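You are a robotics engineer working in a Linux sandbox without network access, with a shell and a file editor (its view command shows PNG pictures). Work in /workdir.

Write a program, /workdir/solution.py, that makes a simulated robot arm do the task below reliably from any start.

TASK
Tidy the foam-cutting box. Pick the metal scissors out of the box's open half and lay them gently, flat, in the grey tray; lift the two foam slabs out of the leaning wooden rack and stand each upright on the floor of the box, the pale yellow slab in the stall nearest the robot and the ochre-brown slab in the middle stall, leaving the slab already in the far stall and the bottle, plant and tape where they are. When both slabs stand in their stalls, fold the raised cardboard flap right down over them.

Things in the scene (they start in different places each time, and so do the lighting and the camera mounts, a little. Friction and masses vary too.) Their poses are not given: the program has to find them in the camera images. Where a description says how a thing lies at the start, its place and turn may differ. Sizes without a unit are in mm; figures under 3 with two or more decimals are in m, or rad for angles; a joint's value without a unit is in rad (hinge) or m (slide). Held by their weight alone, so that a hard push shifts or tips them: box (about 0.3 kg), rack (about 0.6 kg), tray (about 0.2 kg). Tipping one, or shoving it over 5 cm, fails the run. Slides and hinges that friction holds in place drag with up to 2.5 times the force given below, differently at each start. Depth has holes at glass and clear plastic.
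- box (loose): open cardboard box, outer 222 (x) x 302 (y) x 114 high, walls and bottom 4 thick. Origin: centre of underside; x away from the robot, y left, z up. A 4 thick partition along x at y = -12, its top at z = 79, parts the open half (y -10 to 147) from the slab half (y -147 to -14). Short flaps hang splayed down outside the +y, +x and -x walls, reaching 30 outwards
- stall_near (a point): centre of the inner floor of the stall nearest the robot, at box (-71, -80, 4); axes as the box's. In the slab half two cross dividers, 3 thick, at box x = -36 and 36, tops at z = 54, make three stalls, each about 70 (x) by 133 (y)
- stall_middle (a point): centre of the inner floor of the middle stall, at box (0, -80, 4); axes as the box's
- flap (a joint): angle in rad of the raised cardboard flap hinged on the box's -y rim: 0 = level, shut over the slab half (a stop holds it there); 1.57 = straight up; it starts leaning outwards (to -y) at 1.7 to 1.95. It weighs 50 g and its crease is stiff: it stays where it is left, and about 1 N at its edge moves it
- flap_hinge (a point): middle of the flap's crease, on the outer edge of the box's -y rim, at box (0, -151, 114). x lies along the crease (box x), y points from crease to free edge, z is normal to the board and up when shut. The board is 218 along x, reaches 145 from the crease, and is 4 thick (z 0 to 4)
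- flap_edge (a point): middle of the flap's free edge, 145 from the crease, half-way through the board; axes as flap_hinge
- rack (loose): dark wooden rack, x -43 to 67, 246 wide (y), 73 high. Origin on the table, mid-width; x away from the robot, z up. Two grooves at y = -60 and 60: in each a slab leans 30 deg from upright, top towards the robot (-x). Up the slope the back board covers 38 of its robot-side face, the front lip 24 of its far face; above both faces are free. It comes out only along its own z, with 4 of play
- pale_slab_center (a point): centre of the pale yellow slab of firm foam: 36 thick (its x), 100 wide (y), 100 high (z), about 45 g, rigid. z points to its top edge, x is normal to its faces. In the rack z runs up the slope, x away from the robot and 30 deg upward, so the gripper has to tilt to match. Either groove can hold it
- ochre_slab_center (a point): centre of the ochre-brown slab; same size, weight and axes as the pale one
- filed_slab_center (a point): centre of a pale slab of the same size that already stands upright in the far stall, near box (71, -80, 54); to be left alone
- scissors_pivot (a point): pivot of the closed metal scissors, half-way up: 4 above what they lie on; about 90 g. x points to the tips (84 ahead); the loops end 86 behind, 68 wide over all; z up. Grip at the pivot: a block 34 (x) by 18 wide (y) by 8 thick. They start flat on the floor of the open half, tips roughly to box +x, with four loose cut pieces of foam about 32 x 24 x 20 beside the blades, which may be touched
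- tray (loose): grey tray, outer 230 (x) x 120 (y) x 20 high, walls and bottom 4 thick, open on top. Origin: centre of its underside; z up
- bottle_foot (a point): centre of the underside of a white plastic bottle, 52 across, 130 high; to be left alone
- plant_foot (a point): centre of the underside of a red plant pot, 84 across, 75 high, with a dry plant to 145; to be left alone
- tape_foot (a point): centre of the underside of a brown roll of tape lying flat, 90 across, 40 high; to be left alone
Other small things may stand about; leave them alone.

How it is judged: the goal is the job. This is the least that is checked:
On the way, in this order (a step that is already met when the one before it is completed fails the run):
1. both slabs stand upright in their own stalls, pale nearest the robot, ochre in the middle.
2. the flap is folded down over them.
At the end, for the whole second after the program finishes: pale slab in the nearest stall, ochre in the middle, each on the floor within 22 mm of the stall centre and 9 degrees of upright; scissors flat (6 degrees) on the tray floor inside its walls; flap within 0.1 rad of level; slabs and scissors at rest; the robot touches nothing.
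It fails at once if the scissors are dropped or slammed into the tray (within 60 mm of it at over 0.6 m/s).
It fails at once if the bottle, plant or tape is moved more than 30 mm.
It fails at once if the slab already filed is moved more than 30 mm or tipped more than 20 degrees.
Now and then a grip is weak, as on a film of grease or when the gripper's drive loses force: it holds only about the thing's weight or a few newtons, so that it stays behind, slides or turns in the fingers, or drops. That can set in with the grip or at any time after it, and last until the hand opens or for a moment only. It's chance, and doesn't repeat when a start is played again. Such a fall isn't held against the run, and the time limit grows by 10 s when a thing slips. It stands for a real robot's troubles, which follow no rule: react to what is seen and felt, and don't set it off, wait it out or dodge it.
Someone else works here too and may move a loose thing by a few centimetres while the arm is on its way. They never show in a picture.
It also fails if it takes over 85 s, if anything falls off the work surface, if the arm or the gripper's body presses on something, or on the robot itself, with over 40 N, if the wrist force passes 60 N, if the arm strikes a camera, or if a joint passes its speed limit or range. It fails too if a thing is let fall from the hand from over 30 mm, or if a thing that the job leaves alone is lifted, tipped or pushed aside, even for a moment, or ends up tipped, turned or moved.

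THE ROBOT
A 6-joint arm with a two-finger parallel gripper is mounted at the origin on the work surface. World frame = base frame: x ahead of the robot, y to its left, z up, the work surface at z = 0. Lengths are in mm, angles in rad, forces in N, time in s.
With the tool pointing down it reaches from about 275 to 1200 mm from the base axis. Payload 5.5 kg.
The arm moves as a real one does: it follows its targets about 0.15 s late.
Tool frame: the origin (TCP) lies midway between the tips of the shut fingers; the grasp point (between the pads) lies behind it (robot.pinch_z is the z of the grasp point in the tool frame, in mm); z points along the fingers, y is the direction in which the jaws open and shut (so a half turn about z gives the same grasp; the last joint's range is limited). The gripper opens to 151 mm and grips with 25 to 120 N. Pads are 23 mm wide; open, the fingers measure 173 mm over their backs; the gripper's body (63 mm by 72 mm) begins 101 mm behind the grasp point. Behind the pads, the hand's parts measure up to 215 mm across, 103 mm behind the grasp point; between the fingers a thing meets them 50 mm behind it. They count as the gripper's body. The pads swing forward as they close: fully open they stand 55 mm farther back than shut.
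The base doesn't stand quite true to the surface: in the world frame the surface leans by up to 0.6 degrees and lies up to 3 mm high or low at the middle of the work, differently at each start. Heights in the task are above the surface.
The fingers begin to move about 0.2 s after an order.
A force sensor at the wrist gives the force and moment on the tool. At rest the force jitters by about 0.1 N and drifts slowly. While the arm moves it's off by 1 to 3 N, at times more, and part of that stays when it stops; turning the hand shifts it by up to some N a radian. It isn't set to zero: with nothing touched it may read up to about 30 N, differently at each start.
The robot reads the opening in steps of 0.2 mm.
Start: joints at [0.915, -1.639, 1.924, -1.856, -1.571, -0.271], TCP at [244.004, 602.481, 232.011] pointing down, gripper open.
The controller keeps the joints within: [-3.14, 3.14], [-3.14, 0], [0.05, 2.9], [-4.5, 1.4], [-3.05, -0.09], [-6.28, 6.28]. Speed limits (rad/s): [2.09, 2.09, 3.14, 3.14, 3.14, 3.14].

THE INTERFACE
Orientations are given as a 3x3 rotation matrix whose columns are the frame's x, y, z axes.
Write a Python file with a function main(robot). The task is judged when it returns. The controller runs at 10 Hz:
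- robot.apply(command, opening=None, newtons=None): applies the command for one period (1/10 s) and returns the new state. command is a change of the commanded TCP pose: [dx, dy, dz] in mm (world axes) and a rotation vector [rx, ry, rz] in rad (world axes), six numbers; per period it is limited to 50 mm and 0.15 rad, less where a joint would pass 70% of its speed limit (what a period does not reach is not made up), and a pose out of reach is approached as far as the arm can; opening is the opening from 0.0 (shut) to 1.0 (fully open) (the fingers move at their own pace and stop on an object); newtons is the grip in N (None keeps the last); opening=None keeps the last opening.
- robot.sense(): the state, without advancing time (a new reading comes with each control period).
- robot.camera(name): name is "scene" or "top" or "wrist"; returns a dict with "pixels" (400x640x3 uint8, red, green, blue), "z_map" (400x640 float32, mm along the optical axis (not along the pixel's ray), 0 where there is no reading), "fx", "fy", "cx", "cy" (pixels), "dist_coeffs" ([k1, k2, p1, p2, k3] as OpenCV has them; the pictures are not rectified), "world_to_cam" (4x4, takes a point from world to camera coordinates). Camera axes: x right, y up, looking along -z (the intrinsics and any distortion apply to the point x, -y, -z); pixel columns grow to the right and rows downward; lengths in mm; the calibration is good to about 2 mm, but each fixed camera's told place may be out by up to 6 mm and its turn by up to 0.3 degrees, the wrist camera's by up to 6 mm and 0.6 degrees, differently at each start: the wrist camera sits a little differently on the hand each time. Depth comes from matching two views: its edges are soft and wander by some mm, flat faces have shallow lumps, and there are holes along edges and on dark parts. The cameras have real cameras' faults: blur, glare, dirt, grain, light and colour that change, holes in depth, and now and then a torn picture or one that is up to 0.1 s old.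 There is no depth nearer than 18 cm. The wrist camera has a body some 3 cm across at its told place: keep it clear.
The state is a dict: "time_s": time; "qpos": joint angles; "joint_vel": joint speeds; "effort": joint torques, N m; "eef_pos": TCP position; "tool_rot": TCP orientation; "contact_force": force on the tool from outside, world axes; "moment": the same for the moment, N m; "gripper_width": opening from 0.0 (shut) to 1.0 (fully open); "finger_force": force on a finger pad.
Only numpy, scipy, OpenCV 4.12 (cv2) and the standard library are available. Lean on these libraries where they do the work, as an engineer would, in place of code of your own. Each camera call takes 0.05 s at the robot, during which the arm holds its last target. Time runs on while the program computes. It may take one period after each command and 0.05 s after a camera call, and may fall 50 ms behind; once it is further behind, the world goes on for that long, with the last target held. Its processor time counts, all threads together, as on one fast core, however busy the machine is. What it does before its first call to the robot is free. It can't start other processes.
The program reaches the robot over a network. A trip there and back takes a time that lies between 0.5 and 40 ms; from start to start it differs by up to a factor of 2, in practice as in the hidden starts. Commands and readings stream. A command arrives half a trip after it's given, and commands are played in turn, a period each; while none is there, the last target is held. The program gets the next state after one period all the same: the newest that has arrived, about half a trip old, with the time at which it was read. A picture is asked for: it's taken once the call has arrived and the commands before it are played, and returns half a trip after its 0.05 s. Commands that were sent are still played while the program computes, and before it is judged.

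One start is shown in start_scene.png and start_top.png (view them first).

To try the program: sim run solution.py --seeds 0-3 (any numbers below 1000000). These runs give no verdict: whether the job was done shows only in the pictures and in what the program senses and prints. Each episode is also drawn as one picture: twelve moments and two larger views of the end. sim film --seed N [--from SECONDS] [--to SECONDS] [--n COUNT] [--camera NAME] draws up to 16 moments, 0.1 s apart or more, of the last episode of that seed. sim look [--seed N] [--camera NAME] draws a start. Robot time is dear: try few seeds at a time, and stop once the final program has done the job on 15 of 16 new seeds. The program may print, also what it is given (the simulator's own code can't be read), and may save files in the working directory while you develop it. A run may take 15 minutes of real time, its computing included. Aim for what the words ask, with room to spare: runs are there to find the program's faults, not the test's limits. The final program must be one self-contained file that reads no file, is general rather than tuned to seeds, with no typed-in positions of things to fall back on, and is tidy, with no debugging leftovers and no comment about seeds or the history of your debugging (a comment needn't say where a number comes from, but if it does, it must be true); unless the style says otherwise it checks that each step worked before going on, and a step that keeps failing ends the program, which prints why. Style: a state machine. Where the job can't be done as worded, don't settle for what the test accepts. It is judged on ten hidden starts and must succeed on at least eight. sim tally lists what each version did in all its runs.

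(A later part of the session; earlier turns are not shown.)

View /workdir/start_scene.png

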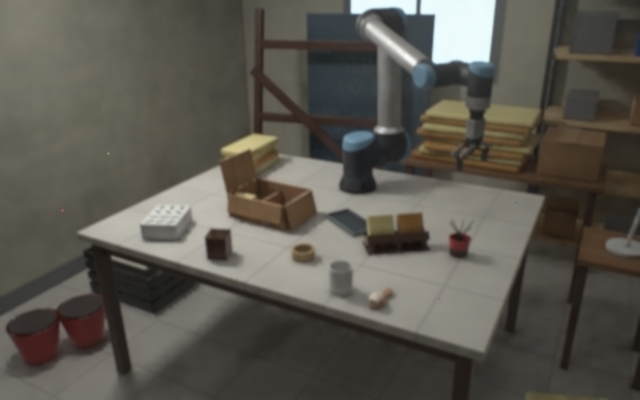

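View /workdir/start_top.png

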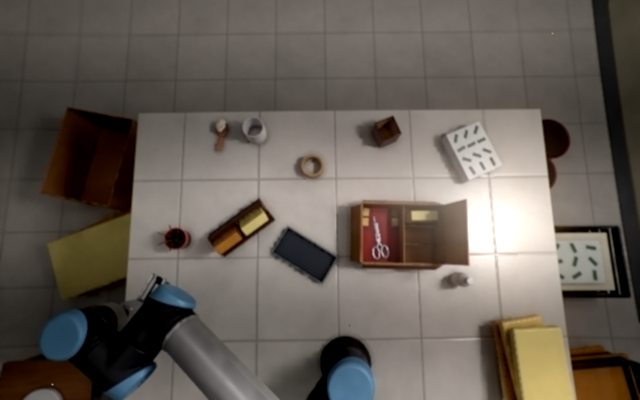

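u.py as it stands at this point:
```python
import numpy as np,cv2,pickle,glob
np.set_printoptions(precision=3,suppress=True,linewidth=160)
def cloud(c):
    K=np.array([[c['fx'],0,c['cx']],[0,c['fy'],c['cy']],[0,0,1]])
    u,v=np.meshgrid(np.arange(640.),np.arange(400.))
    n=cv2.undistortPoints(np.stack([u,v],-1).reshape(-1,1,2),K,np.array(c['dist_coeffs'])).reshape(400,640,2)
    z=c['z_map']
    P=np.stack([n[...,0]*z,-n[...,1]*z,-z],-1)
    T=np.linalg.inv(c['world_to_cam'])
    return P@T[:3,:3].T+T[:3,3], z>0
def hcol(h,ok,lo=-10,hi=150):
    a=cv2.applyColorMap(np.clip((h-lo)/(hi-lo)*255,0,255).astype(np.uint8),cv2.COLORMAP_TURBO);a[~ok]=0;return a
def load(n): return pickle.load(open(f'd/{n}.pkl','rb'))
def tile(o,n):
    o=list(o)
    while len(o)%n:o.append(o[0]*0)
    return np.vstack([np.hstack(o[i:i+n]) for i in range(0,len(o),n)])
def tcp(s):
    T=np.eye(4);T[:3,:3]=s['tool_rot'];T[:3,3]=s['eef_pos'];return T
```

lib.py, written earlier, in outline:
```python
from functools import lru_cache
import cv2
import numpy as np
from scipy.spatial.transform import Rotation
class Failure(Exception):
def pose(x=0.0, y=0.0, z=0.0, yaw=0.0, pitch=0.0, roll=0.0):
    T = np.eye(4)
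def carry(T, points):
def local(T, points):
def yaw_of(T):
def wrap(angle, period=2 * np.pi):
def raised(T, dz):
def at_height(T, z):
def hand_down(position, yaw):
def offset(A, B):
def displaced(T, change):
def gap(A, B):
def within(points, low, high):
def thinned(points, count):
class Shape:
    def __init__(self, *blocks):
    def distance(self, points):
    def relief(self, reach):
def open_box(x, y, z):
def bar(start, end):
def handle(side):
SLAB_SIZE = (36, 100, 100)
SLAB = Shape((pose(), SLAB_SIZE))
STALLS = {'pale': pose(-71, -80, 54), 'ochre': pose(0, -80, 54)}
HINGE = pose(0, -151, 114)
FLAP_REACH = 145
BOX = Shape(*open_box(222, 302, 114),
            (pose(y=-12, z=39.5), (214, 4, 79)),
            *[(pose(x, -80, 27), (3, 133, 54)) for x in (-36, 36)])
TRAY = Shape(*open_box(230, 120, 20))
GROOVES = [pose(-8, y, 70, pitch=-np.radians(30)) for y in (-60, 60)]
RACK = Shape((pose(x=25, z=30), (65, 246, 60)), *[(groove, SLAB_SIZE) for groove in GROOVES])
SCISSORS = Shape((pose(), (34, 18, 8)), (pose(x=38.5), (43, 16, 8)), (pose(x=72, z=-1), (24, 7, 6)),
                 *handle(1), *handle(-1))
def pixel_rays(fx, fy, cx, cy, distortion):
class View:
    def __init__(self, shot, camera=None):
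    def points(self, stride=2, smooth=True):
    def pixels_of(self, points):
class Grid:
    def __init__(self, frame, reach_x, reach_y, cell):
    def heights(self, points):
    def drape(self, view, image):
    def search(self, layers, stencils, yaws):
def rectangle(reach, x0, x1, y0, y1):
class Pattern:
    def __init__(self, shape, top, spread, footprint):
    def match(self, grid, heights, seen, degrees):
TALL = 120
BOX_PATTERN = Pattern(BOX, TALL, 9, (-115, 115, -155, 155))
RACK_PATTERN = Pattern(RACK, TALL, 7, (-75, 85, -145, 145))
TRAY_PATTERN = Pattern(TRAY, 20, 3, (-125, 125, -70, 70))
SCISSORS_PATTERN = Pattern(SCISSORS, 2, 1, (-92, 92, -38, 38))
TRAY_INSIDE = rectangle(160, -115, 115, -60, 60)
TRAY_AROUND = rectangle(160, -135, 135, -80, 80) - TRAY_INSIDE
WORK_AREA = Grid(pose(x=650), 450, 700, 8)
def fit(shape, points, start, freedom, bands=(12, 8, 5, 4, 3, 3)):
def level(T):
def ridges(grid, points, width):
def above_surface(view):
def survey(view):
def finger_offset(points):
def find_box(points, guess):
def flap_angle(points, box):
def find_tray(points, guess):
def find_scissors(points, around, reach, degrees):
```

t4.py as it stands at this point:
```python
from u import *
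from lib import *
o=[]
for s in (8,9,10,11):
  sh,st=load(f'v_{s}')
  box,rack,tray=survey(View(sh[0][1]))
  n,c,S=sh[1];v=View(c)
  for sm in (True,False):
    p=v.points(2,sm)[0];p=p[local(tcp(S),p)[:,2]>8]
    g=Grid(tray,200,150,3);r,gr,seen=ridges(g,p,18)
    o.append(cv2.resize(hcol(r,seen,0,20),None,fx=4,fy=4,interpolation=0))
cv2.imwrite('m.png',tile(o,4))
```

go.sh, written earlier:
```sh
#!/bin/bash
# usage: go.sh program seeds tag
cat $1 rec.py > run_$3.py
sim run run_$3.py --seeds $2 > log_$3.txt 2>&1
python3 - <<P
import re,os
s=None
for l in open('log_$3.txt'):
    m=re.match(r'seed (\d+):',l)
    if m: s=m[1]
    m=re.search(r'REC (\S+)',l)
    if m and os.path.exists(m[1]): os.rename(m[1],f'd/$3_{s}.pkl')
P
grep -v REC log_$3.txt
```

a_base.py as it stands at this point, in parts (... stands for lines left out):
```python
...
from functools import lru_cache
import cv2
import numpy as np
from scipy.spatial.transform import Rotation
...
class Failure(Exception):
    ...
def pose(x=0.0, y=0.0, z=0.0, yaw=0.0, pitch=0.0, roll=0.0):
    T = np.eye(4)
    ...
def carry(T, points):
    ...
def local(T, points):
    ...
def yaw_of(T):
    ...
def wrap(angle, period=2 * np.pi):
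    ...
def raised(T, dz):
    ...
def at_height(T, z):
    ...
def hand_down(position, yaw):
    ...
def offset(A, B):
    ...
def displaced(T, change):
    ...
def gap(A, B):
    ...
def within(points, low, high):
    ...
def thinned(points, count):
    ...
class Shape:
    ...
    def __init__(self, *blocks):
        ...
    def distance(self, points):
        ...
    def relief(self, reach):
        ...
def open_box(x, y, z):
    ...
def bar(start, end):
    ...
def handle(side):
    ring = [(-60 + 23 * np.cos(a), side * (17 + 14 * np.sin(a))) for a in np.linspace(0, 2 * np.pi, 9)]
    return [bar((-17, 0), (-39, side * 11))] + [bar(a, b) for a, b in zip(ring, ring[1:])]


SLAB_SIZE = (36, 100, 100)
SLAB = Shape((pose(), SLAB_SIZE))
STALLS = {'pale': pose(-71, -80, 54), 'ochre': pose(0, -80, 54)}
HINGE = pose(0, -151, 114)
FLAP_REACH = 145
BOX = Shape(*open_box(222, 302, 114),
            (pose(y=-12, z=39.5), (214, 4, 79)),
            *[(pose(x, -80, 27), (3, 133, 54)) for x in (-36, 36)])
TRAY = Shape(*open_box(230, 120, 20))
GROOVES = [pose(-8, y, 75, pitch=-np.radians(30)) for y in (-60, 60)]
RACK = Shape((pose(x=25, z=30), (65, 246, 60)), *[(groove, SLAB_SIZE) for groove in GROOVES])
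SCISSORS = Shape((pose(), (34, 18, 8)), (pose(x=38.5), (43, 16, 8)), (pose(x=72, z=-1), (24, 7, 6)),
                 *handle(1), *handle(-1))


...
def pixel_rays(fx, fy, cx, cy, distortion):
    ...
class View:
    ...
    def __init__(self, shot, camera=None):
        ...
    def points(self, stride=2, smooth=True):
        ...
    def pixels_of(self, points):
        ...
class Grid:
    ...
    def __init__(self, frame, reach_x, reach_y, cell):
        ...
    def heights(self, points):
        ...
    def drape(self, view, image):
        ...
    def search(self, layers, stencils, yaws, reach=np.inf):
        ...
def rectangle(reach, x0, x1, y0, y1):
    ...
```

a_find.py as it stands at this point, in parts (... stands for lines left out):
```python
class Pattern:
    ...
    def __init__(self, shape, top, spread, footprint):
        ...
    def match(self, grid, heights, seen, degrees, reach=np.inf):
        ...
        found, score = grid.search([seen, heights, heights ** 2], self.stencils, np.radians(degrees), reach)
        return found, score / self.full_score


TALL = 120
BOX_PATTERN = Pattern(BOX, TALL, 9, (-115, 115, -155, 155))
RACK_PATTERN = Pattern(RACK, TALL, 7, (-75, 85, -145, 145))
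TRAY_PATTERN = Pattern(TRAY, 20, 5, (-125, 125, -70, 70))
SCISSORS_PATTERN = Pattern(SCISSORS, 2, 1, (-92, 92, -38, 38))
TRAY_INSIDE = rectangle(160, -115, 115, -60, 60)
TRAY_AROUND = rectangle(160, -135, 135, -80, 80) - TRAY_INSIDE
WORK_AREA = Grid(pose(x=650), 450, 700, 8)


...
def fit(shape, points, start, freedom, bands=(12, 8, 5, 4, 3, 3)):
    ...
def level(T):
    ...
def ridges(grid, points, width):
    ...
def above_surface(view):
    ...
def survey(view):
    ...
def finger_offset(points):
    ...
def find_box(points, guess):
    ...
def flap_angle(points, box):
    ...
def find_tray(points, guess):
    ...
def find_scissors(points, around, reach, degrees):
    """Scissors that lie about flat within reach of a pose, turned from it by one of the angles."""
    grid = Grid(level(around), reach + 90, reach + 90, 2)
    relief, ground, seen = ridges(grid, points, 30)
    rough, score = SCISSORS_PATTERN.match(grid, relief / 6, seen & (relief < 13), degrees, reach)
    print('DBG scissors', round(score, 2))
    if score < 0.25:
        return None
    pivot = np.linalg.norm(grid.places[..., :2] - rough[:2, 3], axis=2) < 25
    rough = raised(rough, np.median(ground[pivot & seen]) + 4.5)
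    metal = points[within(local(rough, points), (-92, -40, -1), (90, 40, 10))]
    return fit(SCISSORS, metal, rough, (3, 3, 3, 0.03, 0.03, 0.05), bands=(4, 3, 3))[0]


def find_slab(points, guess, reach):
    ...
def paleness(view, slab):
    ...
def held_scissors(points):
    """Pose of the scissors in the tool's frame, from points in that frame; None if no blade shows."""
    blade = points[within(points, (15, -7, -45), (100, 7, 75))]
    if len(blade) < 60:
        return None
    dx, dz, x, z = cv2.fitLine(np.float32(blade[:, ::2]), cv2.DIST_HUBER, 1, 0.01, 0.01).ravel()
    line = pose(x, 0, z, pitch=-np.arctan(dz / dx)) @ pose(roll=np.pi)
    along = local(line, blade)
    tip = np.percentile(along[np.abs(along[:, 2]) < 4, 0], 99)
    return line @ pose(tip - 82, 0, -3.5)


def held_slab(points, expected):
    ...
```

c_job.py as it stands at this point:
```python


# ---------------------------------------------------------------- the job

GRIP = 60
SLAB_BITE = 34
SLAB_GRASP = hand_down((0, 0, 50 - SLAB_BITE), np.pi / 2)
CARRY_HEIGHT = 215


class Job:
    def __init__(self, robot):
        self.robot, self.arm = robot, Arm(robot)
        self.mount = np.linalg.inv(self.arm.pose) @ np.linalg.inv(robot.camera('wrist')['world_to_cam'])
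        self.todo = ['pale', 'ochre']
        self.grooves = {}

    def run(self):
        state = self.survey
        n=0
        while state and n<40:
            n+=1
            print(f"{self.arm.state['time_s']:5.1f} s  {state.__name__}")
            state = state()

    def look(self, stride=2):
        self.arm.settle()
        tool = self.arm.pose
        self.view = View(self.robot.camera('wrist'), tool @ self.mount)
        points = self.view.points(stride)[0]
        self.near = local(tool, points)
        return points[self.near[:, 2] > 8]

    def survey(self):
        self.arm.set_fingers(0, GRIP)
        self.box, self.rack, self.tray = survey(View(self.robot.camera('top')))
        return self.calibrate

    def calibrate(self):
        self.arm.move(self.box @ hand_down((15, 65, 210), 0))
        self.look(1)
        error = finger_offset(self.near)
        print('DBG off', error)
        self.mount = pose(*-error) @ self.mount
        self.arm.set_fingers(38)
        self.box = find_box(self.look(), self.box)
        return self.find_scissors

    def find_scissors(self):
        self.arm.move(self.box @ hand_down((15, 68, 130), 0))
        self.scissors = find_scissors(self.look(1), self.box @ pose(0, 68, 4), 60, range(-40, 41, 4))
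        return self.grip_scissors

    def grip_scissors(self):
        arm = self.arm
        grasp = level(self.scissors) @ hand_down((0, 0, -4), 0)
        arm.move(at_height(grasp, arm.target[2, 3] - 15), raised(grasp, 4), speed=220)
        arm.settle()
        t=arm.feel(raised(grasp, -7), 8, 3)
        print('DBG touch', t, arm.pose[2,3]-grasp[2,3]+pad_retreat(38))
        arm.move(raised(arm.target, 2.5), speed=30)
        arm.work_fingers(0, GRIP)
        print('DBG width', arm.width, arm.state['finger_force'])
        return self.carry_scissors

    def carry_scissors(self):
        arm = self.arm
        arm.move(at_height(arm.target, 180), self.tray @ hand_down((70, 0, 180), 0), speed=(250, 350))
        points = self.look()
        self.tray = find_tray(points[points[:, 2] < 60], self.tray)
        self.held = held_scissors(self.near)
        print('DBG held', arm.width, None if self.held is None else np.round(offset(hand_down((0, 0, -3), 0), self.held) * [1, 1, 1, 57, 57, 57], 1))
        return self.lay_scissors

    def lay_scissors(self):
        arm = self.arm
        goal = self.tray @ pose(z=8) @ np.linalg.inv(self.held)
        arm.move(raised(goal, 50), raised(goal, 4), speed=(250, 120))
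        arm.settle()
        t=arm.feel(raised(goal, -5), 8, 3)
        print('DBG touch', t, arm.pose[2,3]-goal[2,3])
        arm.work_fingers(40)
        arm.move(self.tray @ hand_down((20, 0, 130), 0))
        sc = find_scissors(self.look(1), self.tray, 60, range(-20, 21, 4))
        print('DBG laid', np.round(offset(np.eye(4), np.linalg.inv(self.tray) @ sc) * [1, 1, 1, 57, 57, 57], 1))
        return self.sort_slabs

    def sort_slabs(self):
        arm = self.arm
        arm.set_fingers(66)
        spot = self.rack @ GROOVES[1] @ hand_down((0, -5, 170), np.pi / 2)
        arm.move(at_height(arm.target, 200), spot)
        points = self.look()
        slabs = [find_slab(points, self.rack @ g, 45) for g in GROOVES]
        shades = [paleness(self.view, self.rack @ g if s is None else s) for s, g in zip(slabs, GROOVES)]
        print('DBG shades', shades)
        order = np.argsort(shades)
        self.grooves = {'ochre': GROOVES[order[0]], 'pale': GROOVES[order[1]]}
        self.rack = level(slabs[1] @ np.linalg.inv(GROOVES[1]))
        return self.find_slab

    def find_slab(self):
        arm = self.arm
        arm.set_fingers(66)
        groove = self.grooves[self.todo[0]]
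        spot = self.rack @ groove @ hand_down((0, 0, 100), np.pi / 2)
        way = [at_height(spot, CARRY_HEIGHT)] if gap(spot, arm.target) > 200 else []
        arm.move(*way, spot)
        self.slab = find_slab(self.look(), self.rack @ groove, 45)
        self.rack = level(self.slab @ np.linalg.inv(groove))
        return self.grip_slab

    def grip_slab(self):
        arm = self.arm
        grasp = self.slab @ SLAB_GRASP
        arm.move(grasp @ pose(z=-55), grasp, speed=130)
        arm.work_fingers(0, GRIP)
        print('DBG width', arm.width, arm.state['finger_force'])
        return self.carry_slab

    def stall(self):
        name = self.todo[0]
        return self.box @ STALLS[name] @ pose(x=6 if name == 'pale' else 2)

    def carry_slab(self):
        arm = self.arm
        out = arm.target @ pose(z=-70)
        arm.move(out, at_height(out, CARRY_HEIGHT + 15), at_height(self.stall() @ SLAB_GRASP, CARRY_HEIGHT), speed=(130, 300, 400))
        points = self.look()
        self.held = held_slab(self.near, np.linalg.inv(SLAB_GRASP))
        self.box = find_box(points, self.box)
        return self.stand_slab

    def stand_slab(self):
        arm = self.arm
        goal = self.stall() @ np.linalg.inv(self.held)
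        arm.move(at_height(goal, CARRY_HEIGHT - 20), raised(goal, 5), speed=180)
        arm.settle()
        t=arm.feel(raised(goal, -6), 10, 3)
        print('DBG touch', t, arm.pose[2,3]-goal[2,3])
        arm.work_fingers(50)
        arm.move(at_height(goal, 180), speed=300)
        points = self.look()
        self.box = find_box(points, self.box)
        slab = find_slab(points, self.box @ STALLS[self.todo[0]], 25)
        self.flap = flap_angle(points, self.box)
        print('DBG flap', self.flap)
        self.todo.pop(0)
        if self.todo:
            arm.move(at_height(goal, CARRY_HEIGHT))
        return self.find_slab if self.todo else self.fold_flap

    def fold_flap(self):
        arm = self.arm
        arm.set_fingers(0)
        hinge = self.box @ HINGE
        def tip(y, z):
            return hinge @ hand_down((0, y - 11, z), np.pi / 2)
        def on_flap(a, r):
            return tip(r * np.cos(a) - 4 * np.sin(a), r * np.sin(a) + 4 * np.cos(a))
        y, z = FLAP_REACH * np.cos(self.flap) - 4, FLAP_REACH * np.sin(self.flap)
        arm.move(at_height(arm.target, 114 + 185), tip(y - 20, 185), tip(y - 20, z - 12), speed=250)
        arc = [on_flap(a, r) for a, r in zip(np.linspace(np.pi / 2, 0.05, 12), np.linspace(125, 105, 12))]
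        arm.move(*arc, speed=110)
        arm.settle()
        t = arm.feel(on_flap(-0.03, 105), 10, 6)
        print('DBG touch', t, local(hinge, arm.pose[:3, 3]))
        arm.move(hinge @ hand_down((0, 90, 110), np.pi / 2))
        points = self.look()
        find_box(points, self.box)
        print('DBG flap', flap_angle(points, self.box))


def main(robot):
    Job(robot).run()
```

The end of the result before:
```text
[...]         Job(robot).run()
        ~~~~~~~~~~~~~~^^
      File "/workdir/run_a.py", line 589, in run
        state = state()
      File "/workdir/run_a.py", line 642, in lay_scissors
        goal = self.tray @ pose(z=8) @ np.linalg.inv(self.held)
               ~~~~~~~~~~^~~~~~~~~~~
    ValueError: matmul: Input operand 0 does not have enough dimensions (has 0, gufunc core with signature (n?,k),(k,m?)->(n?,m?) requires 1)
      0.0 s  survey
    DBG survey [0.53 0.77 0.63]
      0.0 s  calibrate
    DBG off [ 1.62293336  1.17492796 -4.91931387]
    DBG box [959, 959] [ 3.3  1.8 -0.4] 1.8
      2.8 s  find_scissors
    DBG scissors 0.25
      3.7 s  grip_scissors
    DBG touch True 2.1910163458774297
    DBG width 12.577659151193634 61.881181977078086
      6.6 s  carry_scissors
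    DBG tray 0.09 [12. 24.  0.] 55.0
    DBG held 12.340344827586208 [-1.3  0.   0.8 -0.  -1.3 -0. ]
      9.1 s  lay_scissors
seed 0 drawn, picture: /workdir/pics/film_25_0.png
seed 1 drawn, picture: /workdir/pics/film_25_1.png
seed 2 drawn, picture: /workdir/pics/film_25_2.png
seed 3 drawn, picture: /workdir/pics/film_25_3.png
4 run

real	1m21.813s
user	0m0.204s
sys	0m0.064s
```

```bash
cd /workdir; cat > t4.py <<'E'
from u import *
from lib import *
o=[];o2=[]
for s in range(4):
  sh,st=load(f'a_{s}')
  for n,c,S in sh[-2:]:
    P,ok=cloud(c);o+=[c['pixels'][...,::-1],hcol(P[...,2],ok,-5,30)]
  if s==1:
    for S,c,_ in st:
      if 4.2<S['time_s']<7: print(round(S['time_s'],2),S['eef_pos'][2].round(2),c[2].round(2),S['contact_force'],round(S['gripper_width']*151,1),round(S['finger_force'],1))
cv2.imwrite('m.png',cv2.resize(tile(o,4),None,fx=.75,fy=.75))
E
python3 t4.py
```

View /workdir/m.png

```text
4.29 90.3 -21.82 [-0.231 -4.04  -0.591] 38.0 0.0
4.39 70.08 -21.82 [-0.422 -4.457  0.003] 38.0 0.0
4.49 48.92 -18.18 [-0.187 -3.361 -1.419] 38.0 0.0
4.59 29.88 -10.91 [-0.287 -4.75  -2.135] 38.0 0.0
4.69 16.29 -3.64 [ 0.524 -4.965 -3.5  ] 38.0 0.0
4.79 9.14 0.0 [-0.326 -4.231 -2.443] 38.0 0.0
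4.89 6.69 0.0 [-0.025 -4.349 -1.76 ] 38.0 0.0
4.99 6.12 0.0 [-0.274 -4.56  -1.574] 38.0 0.0
5.09 5.97 -0.39 [-0.275 -4.332 -1.377] 38.0 0.0
5.19 5.67 -0.79 [-0.169 -4.237 -1.084] 38.0 0.0
5.29 5.09 -0.79 [-0.318 -4.183 -1.483] 38.0 0.0
5.39 4.36 -0.79 [-0.359 -4.125 -1.558] 38.0 0.0
5.49 3.57 -0.79 [-0.194 -4.215 -1.52 ] 38.0 0.0
5.59 2.78 -0.79 [-0.289 -3.994 -1.563] 38.0 0.0
5.69 2.18 -0.79 [-6.586 -1.365 13.594] 38.0 7.6
5.79 2.06 1.34 [-14.378   3.069  29.311] 38.0 15.4
5.89 2.29 1.25 [-5.146 -1.646  5.862] 38.0 3.8
5.99 2.97 1.25 [-1.074 -4.366 -1.663] 38.0 0.0
6.09 4.03 0.0 [-0.158 -3.978 -1.527] 38.0 0.0
6.19 4.52 0.0 [-0.496 -4.    -1.874] 38.0 0.0
6.29 4.65 0.0 [-0.598 -3.994 -2.005] 24.9 0.0
6.39 5.37 0.0 [-3.789 -1.782 13.09 ] 12.6 61.3
6.49 5.39 0.0 [-4.874 -2.194 13.835] 12.6 61.5
6.59 5.6 4.12 [ 0.243 -4.449 -2.32 ] 12.3 61.9
6.69 8.04 12.35 [-0.925 -4.558 -3.782] 12.3 61.9
6.79 17.08 20.59 [-0.769 -4.076 -5.726] 12.3 61.9
6.89 33.58 24.71 [-0.1   -4.851 -4.709] 12.3 61.9
6.99 55.48 24.71 [-0.115 -4.361 -3.575] 12.3 61.9
```

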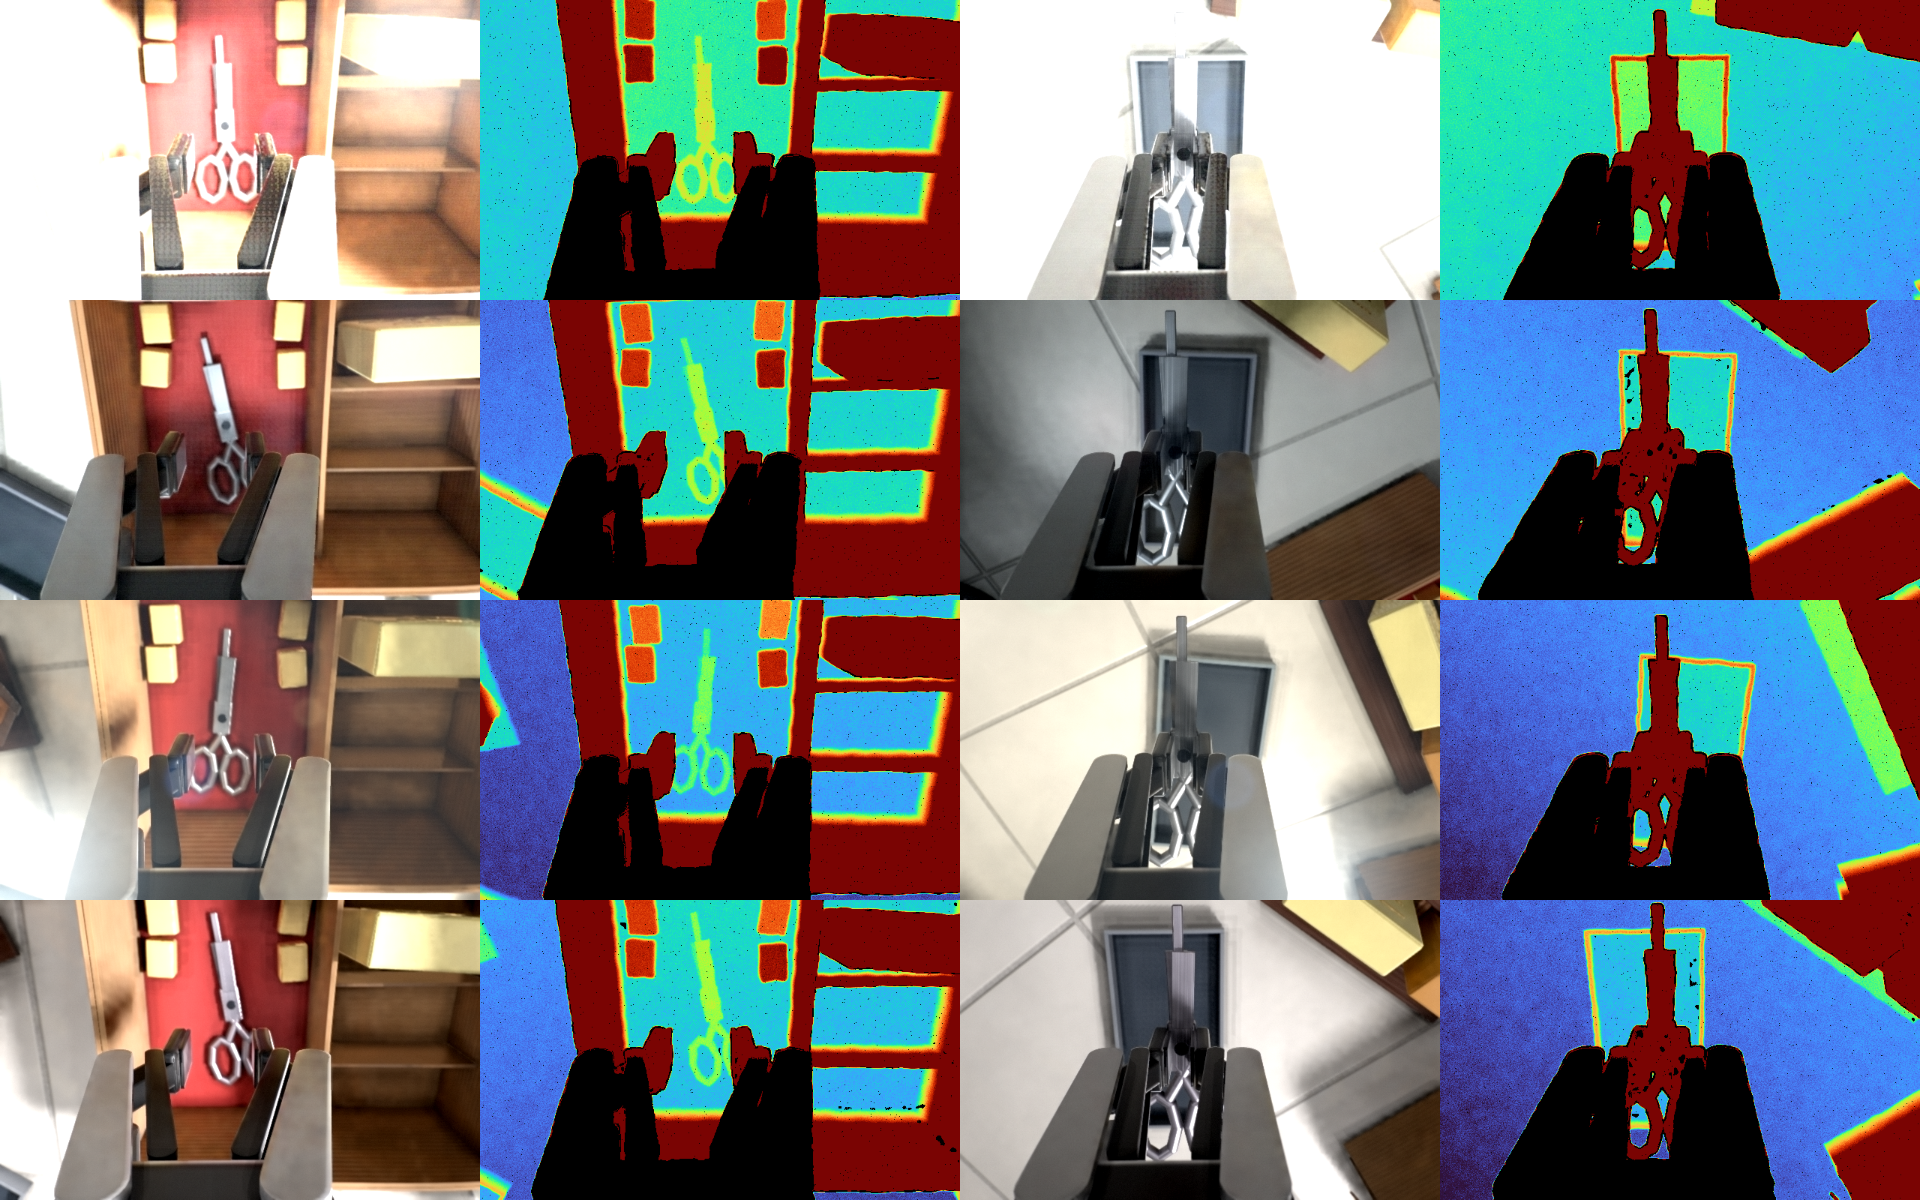

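```bash
cd /workdir; python3 - <<'E'
s=open('a_base.py').read()
s=s.replace("TRAY = Shape(*open_box(230, 120, 20))","TRAY_WALLS = Shape(*open_box(230, 120, 20)[1:])")
open('a_base.py','w').write(s)
s=open('a_find.py').read()
s=s.replace("Pattern(TRAY, 20","Pattern(TRAY_WALLS, 20").replace("+ 34])","+ 36.6])").replace("if score < 0.25:","if score < 0.2:")
s=s.replace("    return line @ pose(tip - 82, 0, -3.5)","    return fit(SCISSORS, blade, line @ pose(tip - 82, 0, -3.5), (2, 0.01, 3, 0.001, 0.1, 0.001), (4, 3))[0]")
open('a_find.py','w').write(s)
s=open('c_job.py').read()
s=s.replace("GRIP = 60","GRIP = 40").replace("self.arm.set_fingers(38)","self.arm.set_fingers(70)")
s=s.replace("""hand_down((0, 0, -4), 0)
""","""hand_down((0, 0, -2.5), 0)
        arm.set_fingers(38)
""").replace("""        arm.settle()
        t=arm.feel(raised(grasp, -7), 8, 3)
        print('DBG touch', t, arm.pose[2,3]-grasp[2,3]+pad_retreat(38))
        arm.move(raised(arm.target, 2.5), speed=30)
""","""        arm.settle()
        t=arm.feel(grasp, 15, 3)
        print('DBG touch', t)
""").replace("raised(goal, 4), speed=(250","raised(goal, 2), speed=(250").replace("raised(goal, -5), 8, 3","raised(goal, -3), 5, 2").replace("raised(goal, 5), speed=180","raised(goal, 3), speed=180").replace("raised(goal, -6), 10, 3","raised(goal, -4), 6, 2").replace("-0.03, 105), 10, 6","-0.03, 105), 7, 5")
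open('c_job.py','w').write(s)
E
cat a_base.py a_find.py b_arm.py c_job.py > p3.py; time ./go.sh p3.py 0-3 a
```

```text
seed 0: ran (42.33 s, 0.06 s of it while the program computed)
  peaks (forces smoothed over 0.04 s; joint_speed as a share of its limit): {'wrist_N': 14.18, 'joint_speed': 0.45}
  printed:
      0.0 s  survey
    DBG survey [0.42 0.75 0.64]
      0.0 s  calibrate
    DBG off [-2.06050892  2.19517196 -1.5048659 ]
    DBG box [897, 897] [0.  3.9 1.2] -7.1
      2.8 s  find_scissors
    DBG scissors 0.53
      3.8 s  grip_scissors
    DBG touch False
    DBG width 14.476173740053051 40.20113468170166
      6.2 s  carry_scissors
    DBG tray 0.12 [-9.  0.  0.] 55.0
    DBG held 14.238859416445626 [-3.   0.   0.9 -0.   0.3  0. ]
      9.2 s  lay_scissors
    DBG touch True -0.5874176059258396
    DBG scissors 0.53
    DBG laid [ 3.5  0.3  7.4  0.1 -0.2  0.6]
     13.1 s  sort_slabs
    DBG slab 0.78 1.0 [ 5.4 -0.4  8.4  2.2 -0.8  5.7]
    DBG slab 0.89 1.0 [-5.3 -6.1 12.3  2.1 -0.4  3.7]
    DBG shades [np.float64(0.9986945169712794), np.float64(0.9986945169712794)]
     15.4 s  find_slab
    DBG slab 0.89 1.0 [ 0.8  0.3  0.4 -0.1  0.2 -1.1]
     16.2 s  grip_slab
    DBG width 34.885205570291774 40.72297378872065
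     17.7 s  carry_slab
    DBG held 2370 1.0 [ 0.6 -0.2 -0.   0.   0.1 -0. ]
    DBG box [763, 696] [-1.5  0.7 -0.8] -7.1
     20.7 s  stand_slab
    DBG touch True 0.5422180915858235
    DBG box [720, 671] [-0.3  0.2  0.1] -7.3
    DBG slab 0.88 1.0 [ 4.4 -1.7  0.2 -0.1  0.2  2.5]
    DBG flap 1.8595732663316442
     24.6 s  find_slab
    DBG slab 0.89 1.0 [ 1.9  5.  -0.9  0.2  0.2  0.6]
     26.7 s  grip_slab
    DBG width 34.885205570291774 41.7212051153183
     28.2 s  carry_slab
    DBG held 2402 1.0 [ 0.7  0.  -0.1  0.   0.2  0. ]
    DBG box [492, 424] [-0.  -0.8  0.5] -7.3
     31.1 s  stand_slab
    DBG touch True 0.1538775411913207
    DBG box [757, 469] [0.1 0.4 0. ] -7.4
    DBG slab 0.88 1.0 [ 1.9 -1.5 -0.1 -0.1  0.4  0.1]
    DBG flap 1.8510668086627855
     34.6 s  fold_flap
    DBG touch True [ 0.33078172 93.84341323  3.52944991]
    DBG box [130, 149] [ 0.2 66.5  0.8] -7.0
    DBG flap -0.0010193339848205626
seed 1: stopped at 8.45 s: the program stopped with an error, or used up its computing time (8.45 s)
  peaks (forces smoothed over 0.04 s; joint_speed as a share of its limit): {'wrist_N': 14.04, 'joint_speed': 0.46}
  printed:
    Traceback (most recent call last):
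      File "/workdir/run_a.py", line 753, in main
        try: _main(r)
             ~~~~~^^^
      File "/workdir/run_a.py", line 740, in main
        Job(robot).run()
        ~~~~~~~~~~~~~~^^
      File "/workdir/run_a.py", line 589, in run
        state = state()
      File "/workdir/run_a.py", line 642, in lay_scissors
        goal = self.tray @ pose(z=8) @ np.linalg.inv(self.held)
               ~~~~~~~~~~^~~~~~~~~~~
    ValueError: matmul: Input operand 0 does not have enough dimensions (has 0, gufunc core with signature (n?,k),(k,m?)->(n?,m?) requires 1)
      0.0 s  survey
    DBG survey [0.52 0.75 0.67]
      0.0 s  calibrate
    DBG off [-1.56005803 -2.84840794 -0.57097714]
    DBG box [863, 900] [  8.8 -10.1   0.8] 6.5
      2.8 s  find_scissors
    DBG scissors 0.42
      3.6 s  grip_scissors
    DBG touch False
    DBG width 14.476173740053051 39.99938249588013
      6.1 s  carry_scissors
    DBG tray 0.1 [-6. -9.  0.] 62.0
    DBG held 14.476173740053051 [-1.6  0.   0.7 -0.  -0.4  0. ]
      8.4 s  lay_scissors
seed 2: ran (40.83 s, 0.05 s of it while the program computed)
  peaks (forces smoothed over 0.04 s; joint_speed as a share of its limit): {'wrist_N': 14.85, 'joint_speed': 0.44}; upsets: ['tray was moved 19 mm at 8.1 s']
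  printed:
      0.0 s  survey
    DBG survey [0.54 0.72 0.55]
      0.0 s  calibrate
    DBG off [-2.9071485  2.3754434  0.3687545]
    DBG box [955, 932] [-1.8 -2.6 -0.4] -6.4
      2.8 s  find_scissors
    DBG scissors 0.55
      3.7 s  grip_scissors
    DBG touch False
    DBG width 14.476173740053051 40.33620717715877
      6.0 s  carry_scissors
    DBG tray 0.15 [-12. -18.   0.] 59.0
    DBG held 14.238859416445626 [-5.   0.   0.8 -0.   0.4  0. ]
      8.6 s  lay_scissors
    DBG touch True -1.3198639183381067
    DBG scissors 0.49
    DBG laid [ 4.4 -1.9  6.7 -0.4 -0.3 -0.5]
     12.7 s  sort_slabs
    DBG slab 0.75 0.99 [-3.1 -7.4  8.8  2.4 -0.7  3.7]
    DBG slab 0.9 1.0 [-10.8  -8.1  13.7   2.5  -0.8   3.3]
    DBG shades [np.float64(0.6493860845839018), np.float64(0.8890339425587467)]
     14.4 s  find_slab
    DBG slab 0.89 1.0 [-0.1 -0.6  1.   0.5 -0.6 -0.7]
     15.2 s  grip_slab
    DBG width 34.885205570291774 41.71168863773346
     16.7 s  carry_slab
    DBG held 2313 1.0 [-0.1  0.1  0.4  0.   0.2 -0. ]
    DBG box [717, 717] [-2.8 -0.9 -0.7] -6.4
     19.4 s  stand_slab
    DBG touch True -1.6059485052786329
    DBG box [672, 672] [-0.6  0.4 -0.1] -6.3
    DBG slab 0.86 1.0 [ 7.9 -1.7 -1.3  0.2 -0.6 -2.2]
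    DBG flap 1.8051197862889163
     23.7 s  find_slab
    DBG slab 0.87 1.0 [-1.  -1.4 -0.7  0.3 -1.   0.6]
     25.5 s  grip_slab
    DBG width 34.885205570291774 41.58092021942139
     26.9 s  carry_slab
    DBG held 2319 1.0 [ 0.2 -0.4  0.1 -0.   0.2  0. ]
    DBG box [426, 415] [ 0.9 -0.  -0.3] -6.3
     29.4 s  stand_slab
    DBG touch True -1.006403833439279
    DBG box [694, 468] [-0.4 -0.  -0.1] -6.3
    DBG slab 0.88 1.0 [ 2.7 -1.1 -0.7  0.1 -0.6 -0.3]
    DBG flap 1.7966636831208098
     33.1 s  fold_flap
    DBG touch True [ 0.29335142 94.00939902  2.85501332]
    DBG box [125, 112] [ 0.2 -0.3  1. ] -6.5
    DBG flap 0.0007357780865248076
seed 3: ran (42.58 s, 0.05 s of it while the program computed)
  peaks (forces smoothed over 0.04 s; joint_speed as a share of its limit): {'wrist_N': 13.66, 'joint_speed': 0.41}; upsets: ['tray was moved 25 mm at 1.0 s']
  printed:
      0.0 s  survey
    DBG survey [0.53 0.77 0.63]
      0.0 s  calibrate
    DBG off [ 1.62294461  1.17493365 -2.31932315]
    DBG box [945, 945] [3.3 1.9 2.1] 1.8
      2.8 s  find_scissors
    DBG scissors 0.44
      3.7 s  grip_scissors
    DBG touch False
    DBG width 14.476173740053051 40.24479031562805
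      6.2 s  carry_scissors
    DBG tray 0.22 [12. 24.  0.] 55.0
    DBG held 14.238859416445626 [-2.2  0.   0.9 -0.   0.7  0. ]
      8.8 s  lay_scissors
    DBG touch True -0.7807656209785252
    DBG scissors 0.51
    DBG laid [ 2.  -0.3  7.  -0.7 -0.2  0.3]
     12.7 s  sort_slabs
    DBG slab 0.74 0.99 [ 4.9  2.8  3.4  0.2 -0.2  1. ]
    DBG slab 0.87 1.0 [ 0.3  4.3  3.4  0.2 -0.9 -0.8]
    DBG shades [np.float64(0.7049608355091384), np.float64(0.9007832898172323)]
     14.7 s  find_slab
    DBG slab 0.87 1.0 [-1.3  0.9  1.4  0.6 -0.7  0.3]
     15.5 s  grip_slab
    DBG width 35.1225198938992 40.52891334240428
     17.0 s  carry_slab
    DBG held 2387 1.0 [ 0.7 -1.   0.2 -0.1  0.1 -0.1]
    DBG box [759, 796] [-0.8 -3.3 -0.9] 1.7
     19.7 s  stand_slab
    DBG touch False -3.988266665508263
    DBG box [945, 945] [-0.2  0.4 -0. ] 1.7
    DBG slab 0.87 1.0 [ 5.3 -1.6 -4.4 -0.4 -0.5  2.3]
    DBG flap 1.9232417268614546
     24.3 s  find_slab
    DBG slab 0.88 1.0 [ 1.9 -3.2 -0.1  0.1 -0.5  1.9]
     26.1 s  grip_slab
    DBG width 34.885205570291774 41.60788893699646
     27.6 s  carry_slab
    DBG held 2403 1.0 [ 0.8  0.1  0.  -0.   0.2  0. ]
    DBG box [508, 433] [ 0.4 -0.8  0.4] 1.8
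     30.0 s  stand_slab
    DBG touch True -3.5816920565724786
    DBG box [809, 477] [0.  0.4 0.1] 1.7
    DBG slab 0.88 1.0 [ 1.  -1.5 -3.9 -0.3 -0.5 -1.7]
    DBG flap 1.9158316704665486
     34.2 s  fold_flap
    DBG touch False [3.91316687e-02 9.41001952e+01 9.17425436e-01]
    DBG box [144, 205] [-0.  65.5  0.1] 1.8
    DBG flap -0.03175592933028084
seed 0 drawn, picture: /workdir/pics/film_29_0.png
seed 1 drawn, picture: /workdir/pics/film_29_1.png
seed 2 drawn, picture: /workdir/pics/film_29_2.png
seed 3 drawn, picture: /workdir/pics/film_29_3.png
4 run

real	3m43.289s
user	0m0.214s
sys	0m0.100s
```

View /workdir/pics/film_29_0.png

```bash
cd /workdir; cat > t4.py <<'E'
from u import *
o=[]
sh,st=load(f'a_0')
for n,c,S in sh[4:]:
    P,ok=cloud(c);o+=[c['pixels'][...,::-1],hcol(P[...,2],ok,-5,130)]
cv2.imwrite('m.png',cv2.resize(tile(o,6),None,fx=.5,fy=.5))
E
python3 t4.py
```

View /workdir/m.png

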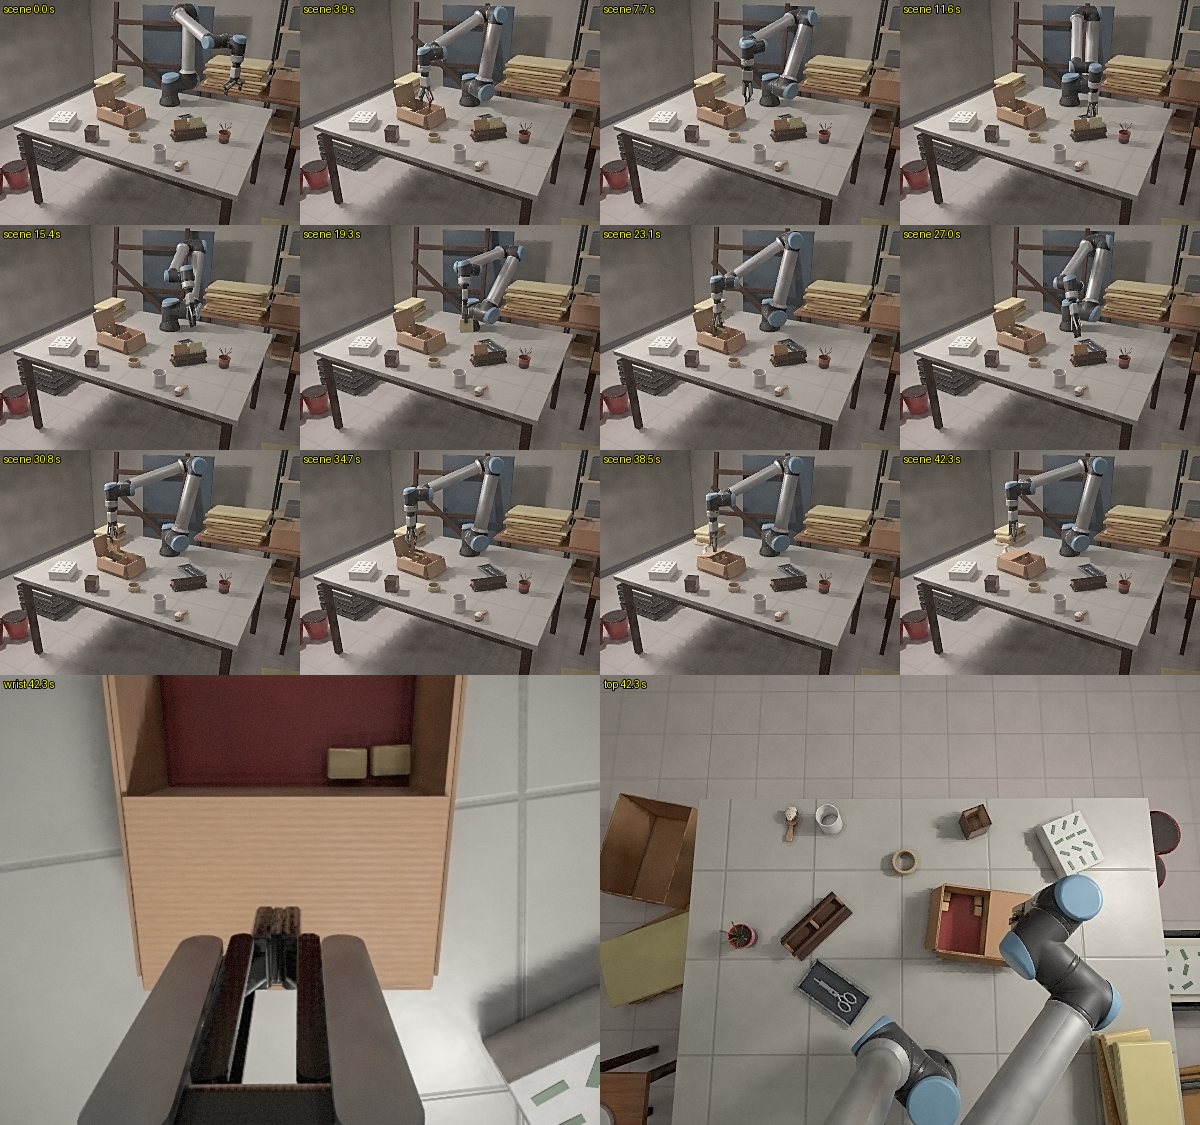

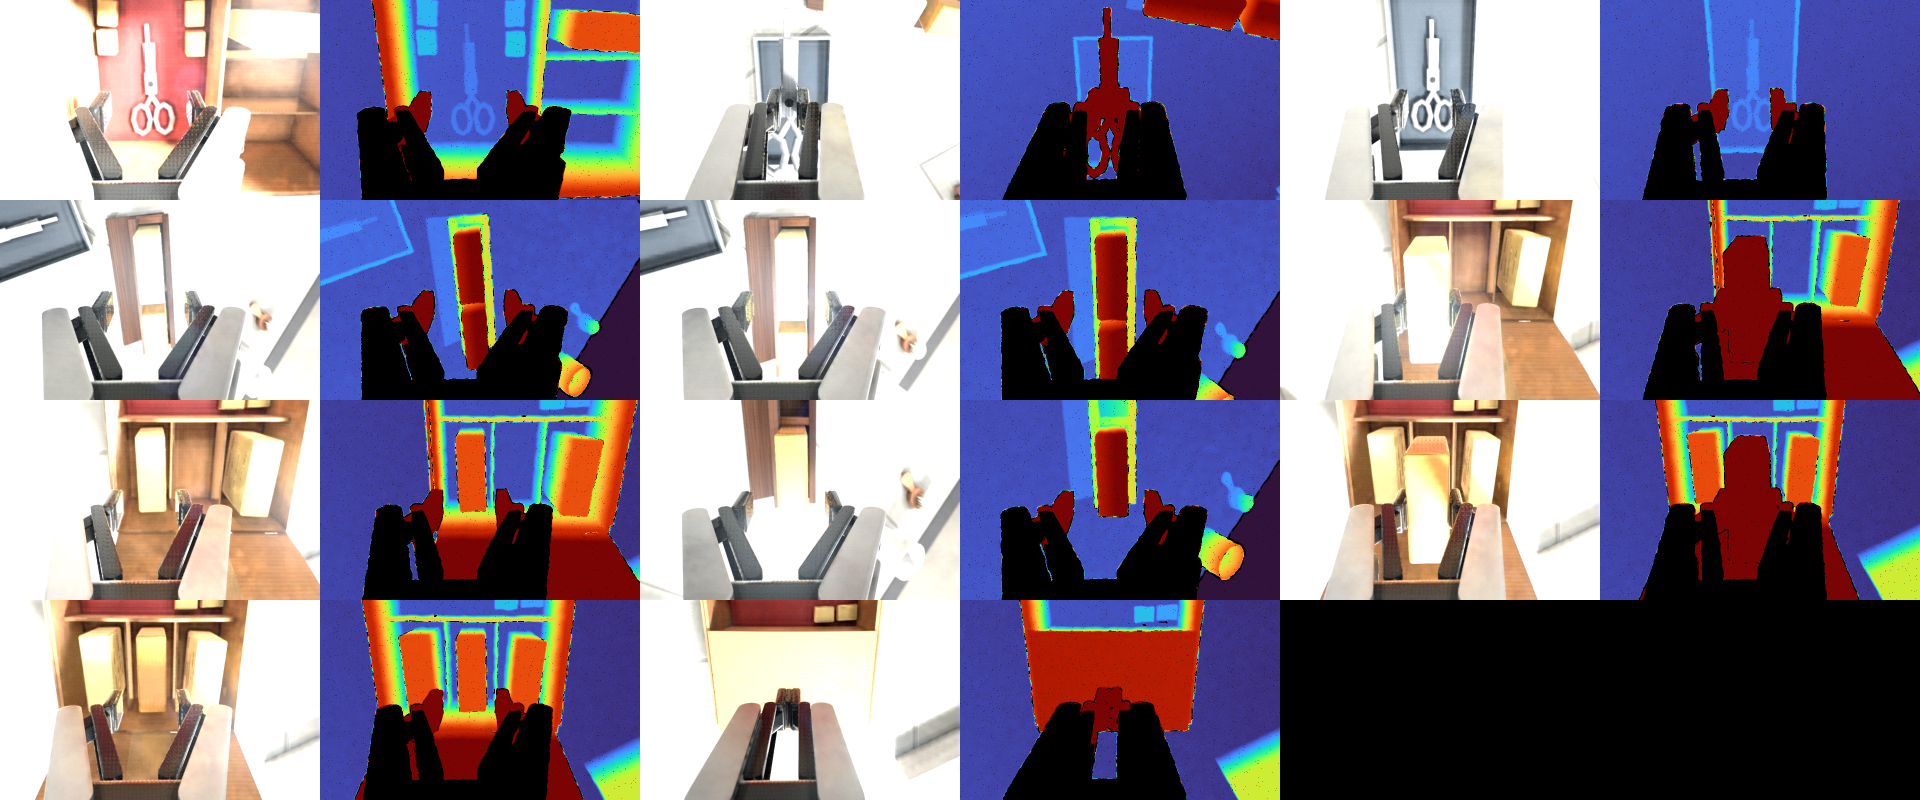

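```bash
cd /workdir; cat a_base.py a_find.py > lib.py; cat > t5.py <<'E'
from u import *
from lib import *
import io,contextlib
def hue(view,slab):
    p,c=view.points(1,smooth=False)
    c=np.float32(c[within(local(slab,p),(-28,-42,0),(28,42,62))])
    c=c[(c[:,0]<250)&(c[:,0]>1.15*c[:,2]+5)]
    if len(c)<15: return np.nan,len(c)
    c=c[c[:,0]>=np.median(c[:,0])]
    return np.median((c[:,1]-c[:,2])/(c[:,0]-c[:,2])),len(c)
truth='poppoppoppoooooo'
for i in range(16):
    D=load(f'top{i}')
    with contextlib.redirect_stdout(io.StringIO()): b,r,t=survey(View(D[0]))
    print(i,truth[i],[ (np.round([h[0] for h in H],2),[h[1] for h in H]) for H in ([hue(View(c),r@g) for g in GROOVES] for c in (D[0],D[3]))])
for n in ('a_0','a_2','a_3'):
    sh,_=load(n)
    with contextlib.redirect_stdout(io.StringIO()): b,r,t=survey(View(sh[1][1]))
    print(n,[hue(View(sh[7][1]),r@g) for g in GROOVES])
E
python3 t5.py
```

```text
0 p [(array([0.64, 1.22], dtype=float32), [134, 101]), (array([0.54, 0.79], dtype=float32), [133, 153])]
1 o [(array([1.22, 0.71], dtype=float32), [70, 106]), (array([0.84, 0.48], dtype=float32), [87, 137])]
2 p [(array([0.62, 0.98], dtype=float32), [151, 123]), (array([0.51, 0.77], dtype=float32), [141, 168])]
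3 p [(array([0.64, 1.12], dtype=float32), [139, 139]), (array([0.48, 0.74], dtype=float32), [113, 124])]
4 o [(array([0.97, 0.62], dtype=float32), [148, 154]), (array([0.75, 0.51], dtype=float32), [187, 194])]
5 p [(array([0.64, 1.37], dtype=float32), [155, 151]), (array([0.51, 0.77], dtype=float32), [157, 155])]
6 p [(array([0.51, 0.74], dtype=float32), [123, 162]), (array([0.5 , 0.79], dtype=float32), [133, 117])]
7 o [(array([0.94, 0.59], dtype=float32), [125, 96]), (array([0.71, 0.48], dtype=float32), [150, 226])]
8 p [(array([0.59, 0.94], dtype=float32), [140, 154]), (array([0.51, 0.75], dtype=float32), [109, 123])]
9 p [(array([0.59, 0.94], dtype=float32), [143, 63]), (array([0.5, 0.7], dtype=float32), [168, 159])]
10 o [(array([0.75, 0.51], dtype=float32), [133, 132]), (array([0.8 , 0.53], dtype=float32), [108, 143])]
11 o [(array([1.12, 0.65], dtype=float32), [102, 150]), (array([0.69, 0.48], dtype=float32), [153, 111])]
12 o [(array([0.75, 0.5 ], dtype=float32), [72, 154]), (array([0.76, 0.49], dtype=float32), [104, 153])]
13 o [(array([0.92, 0.57], dtype=float32), [139, 141]), (array([0.77, 0.51], dtype=float32), [134, 172])]
14 o [(array([1.17, 0.65], dtype=float32), [142, 145]), (array([0.74, 0.51], dtype=float32), [131, 132])]
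15 o [(array([0.96, 0.6 ], dtype=float32), [156, 158]), (array([0.81, 0.53], dtype=float32), [121, 143])]
a_0 [(np.float32(0.5555556), 43), (np.float32(0.6956522), 67)]
a_2 [(np.float32(0.52272725), 2533), (np.float32(0.7437461), 672)]
a_3 [(np.float32(0.49586776), 307), (np.float32(0.76744187), 349)]
```

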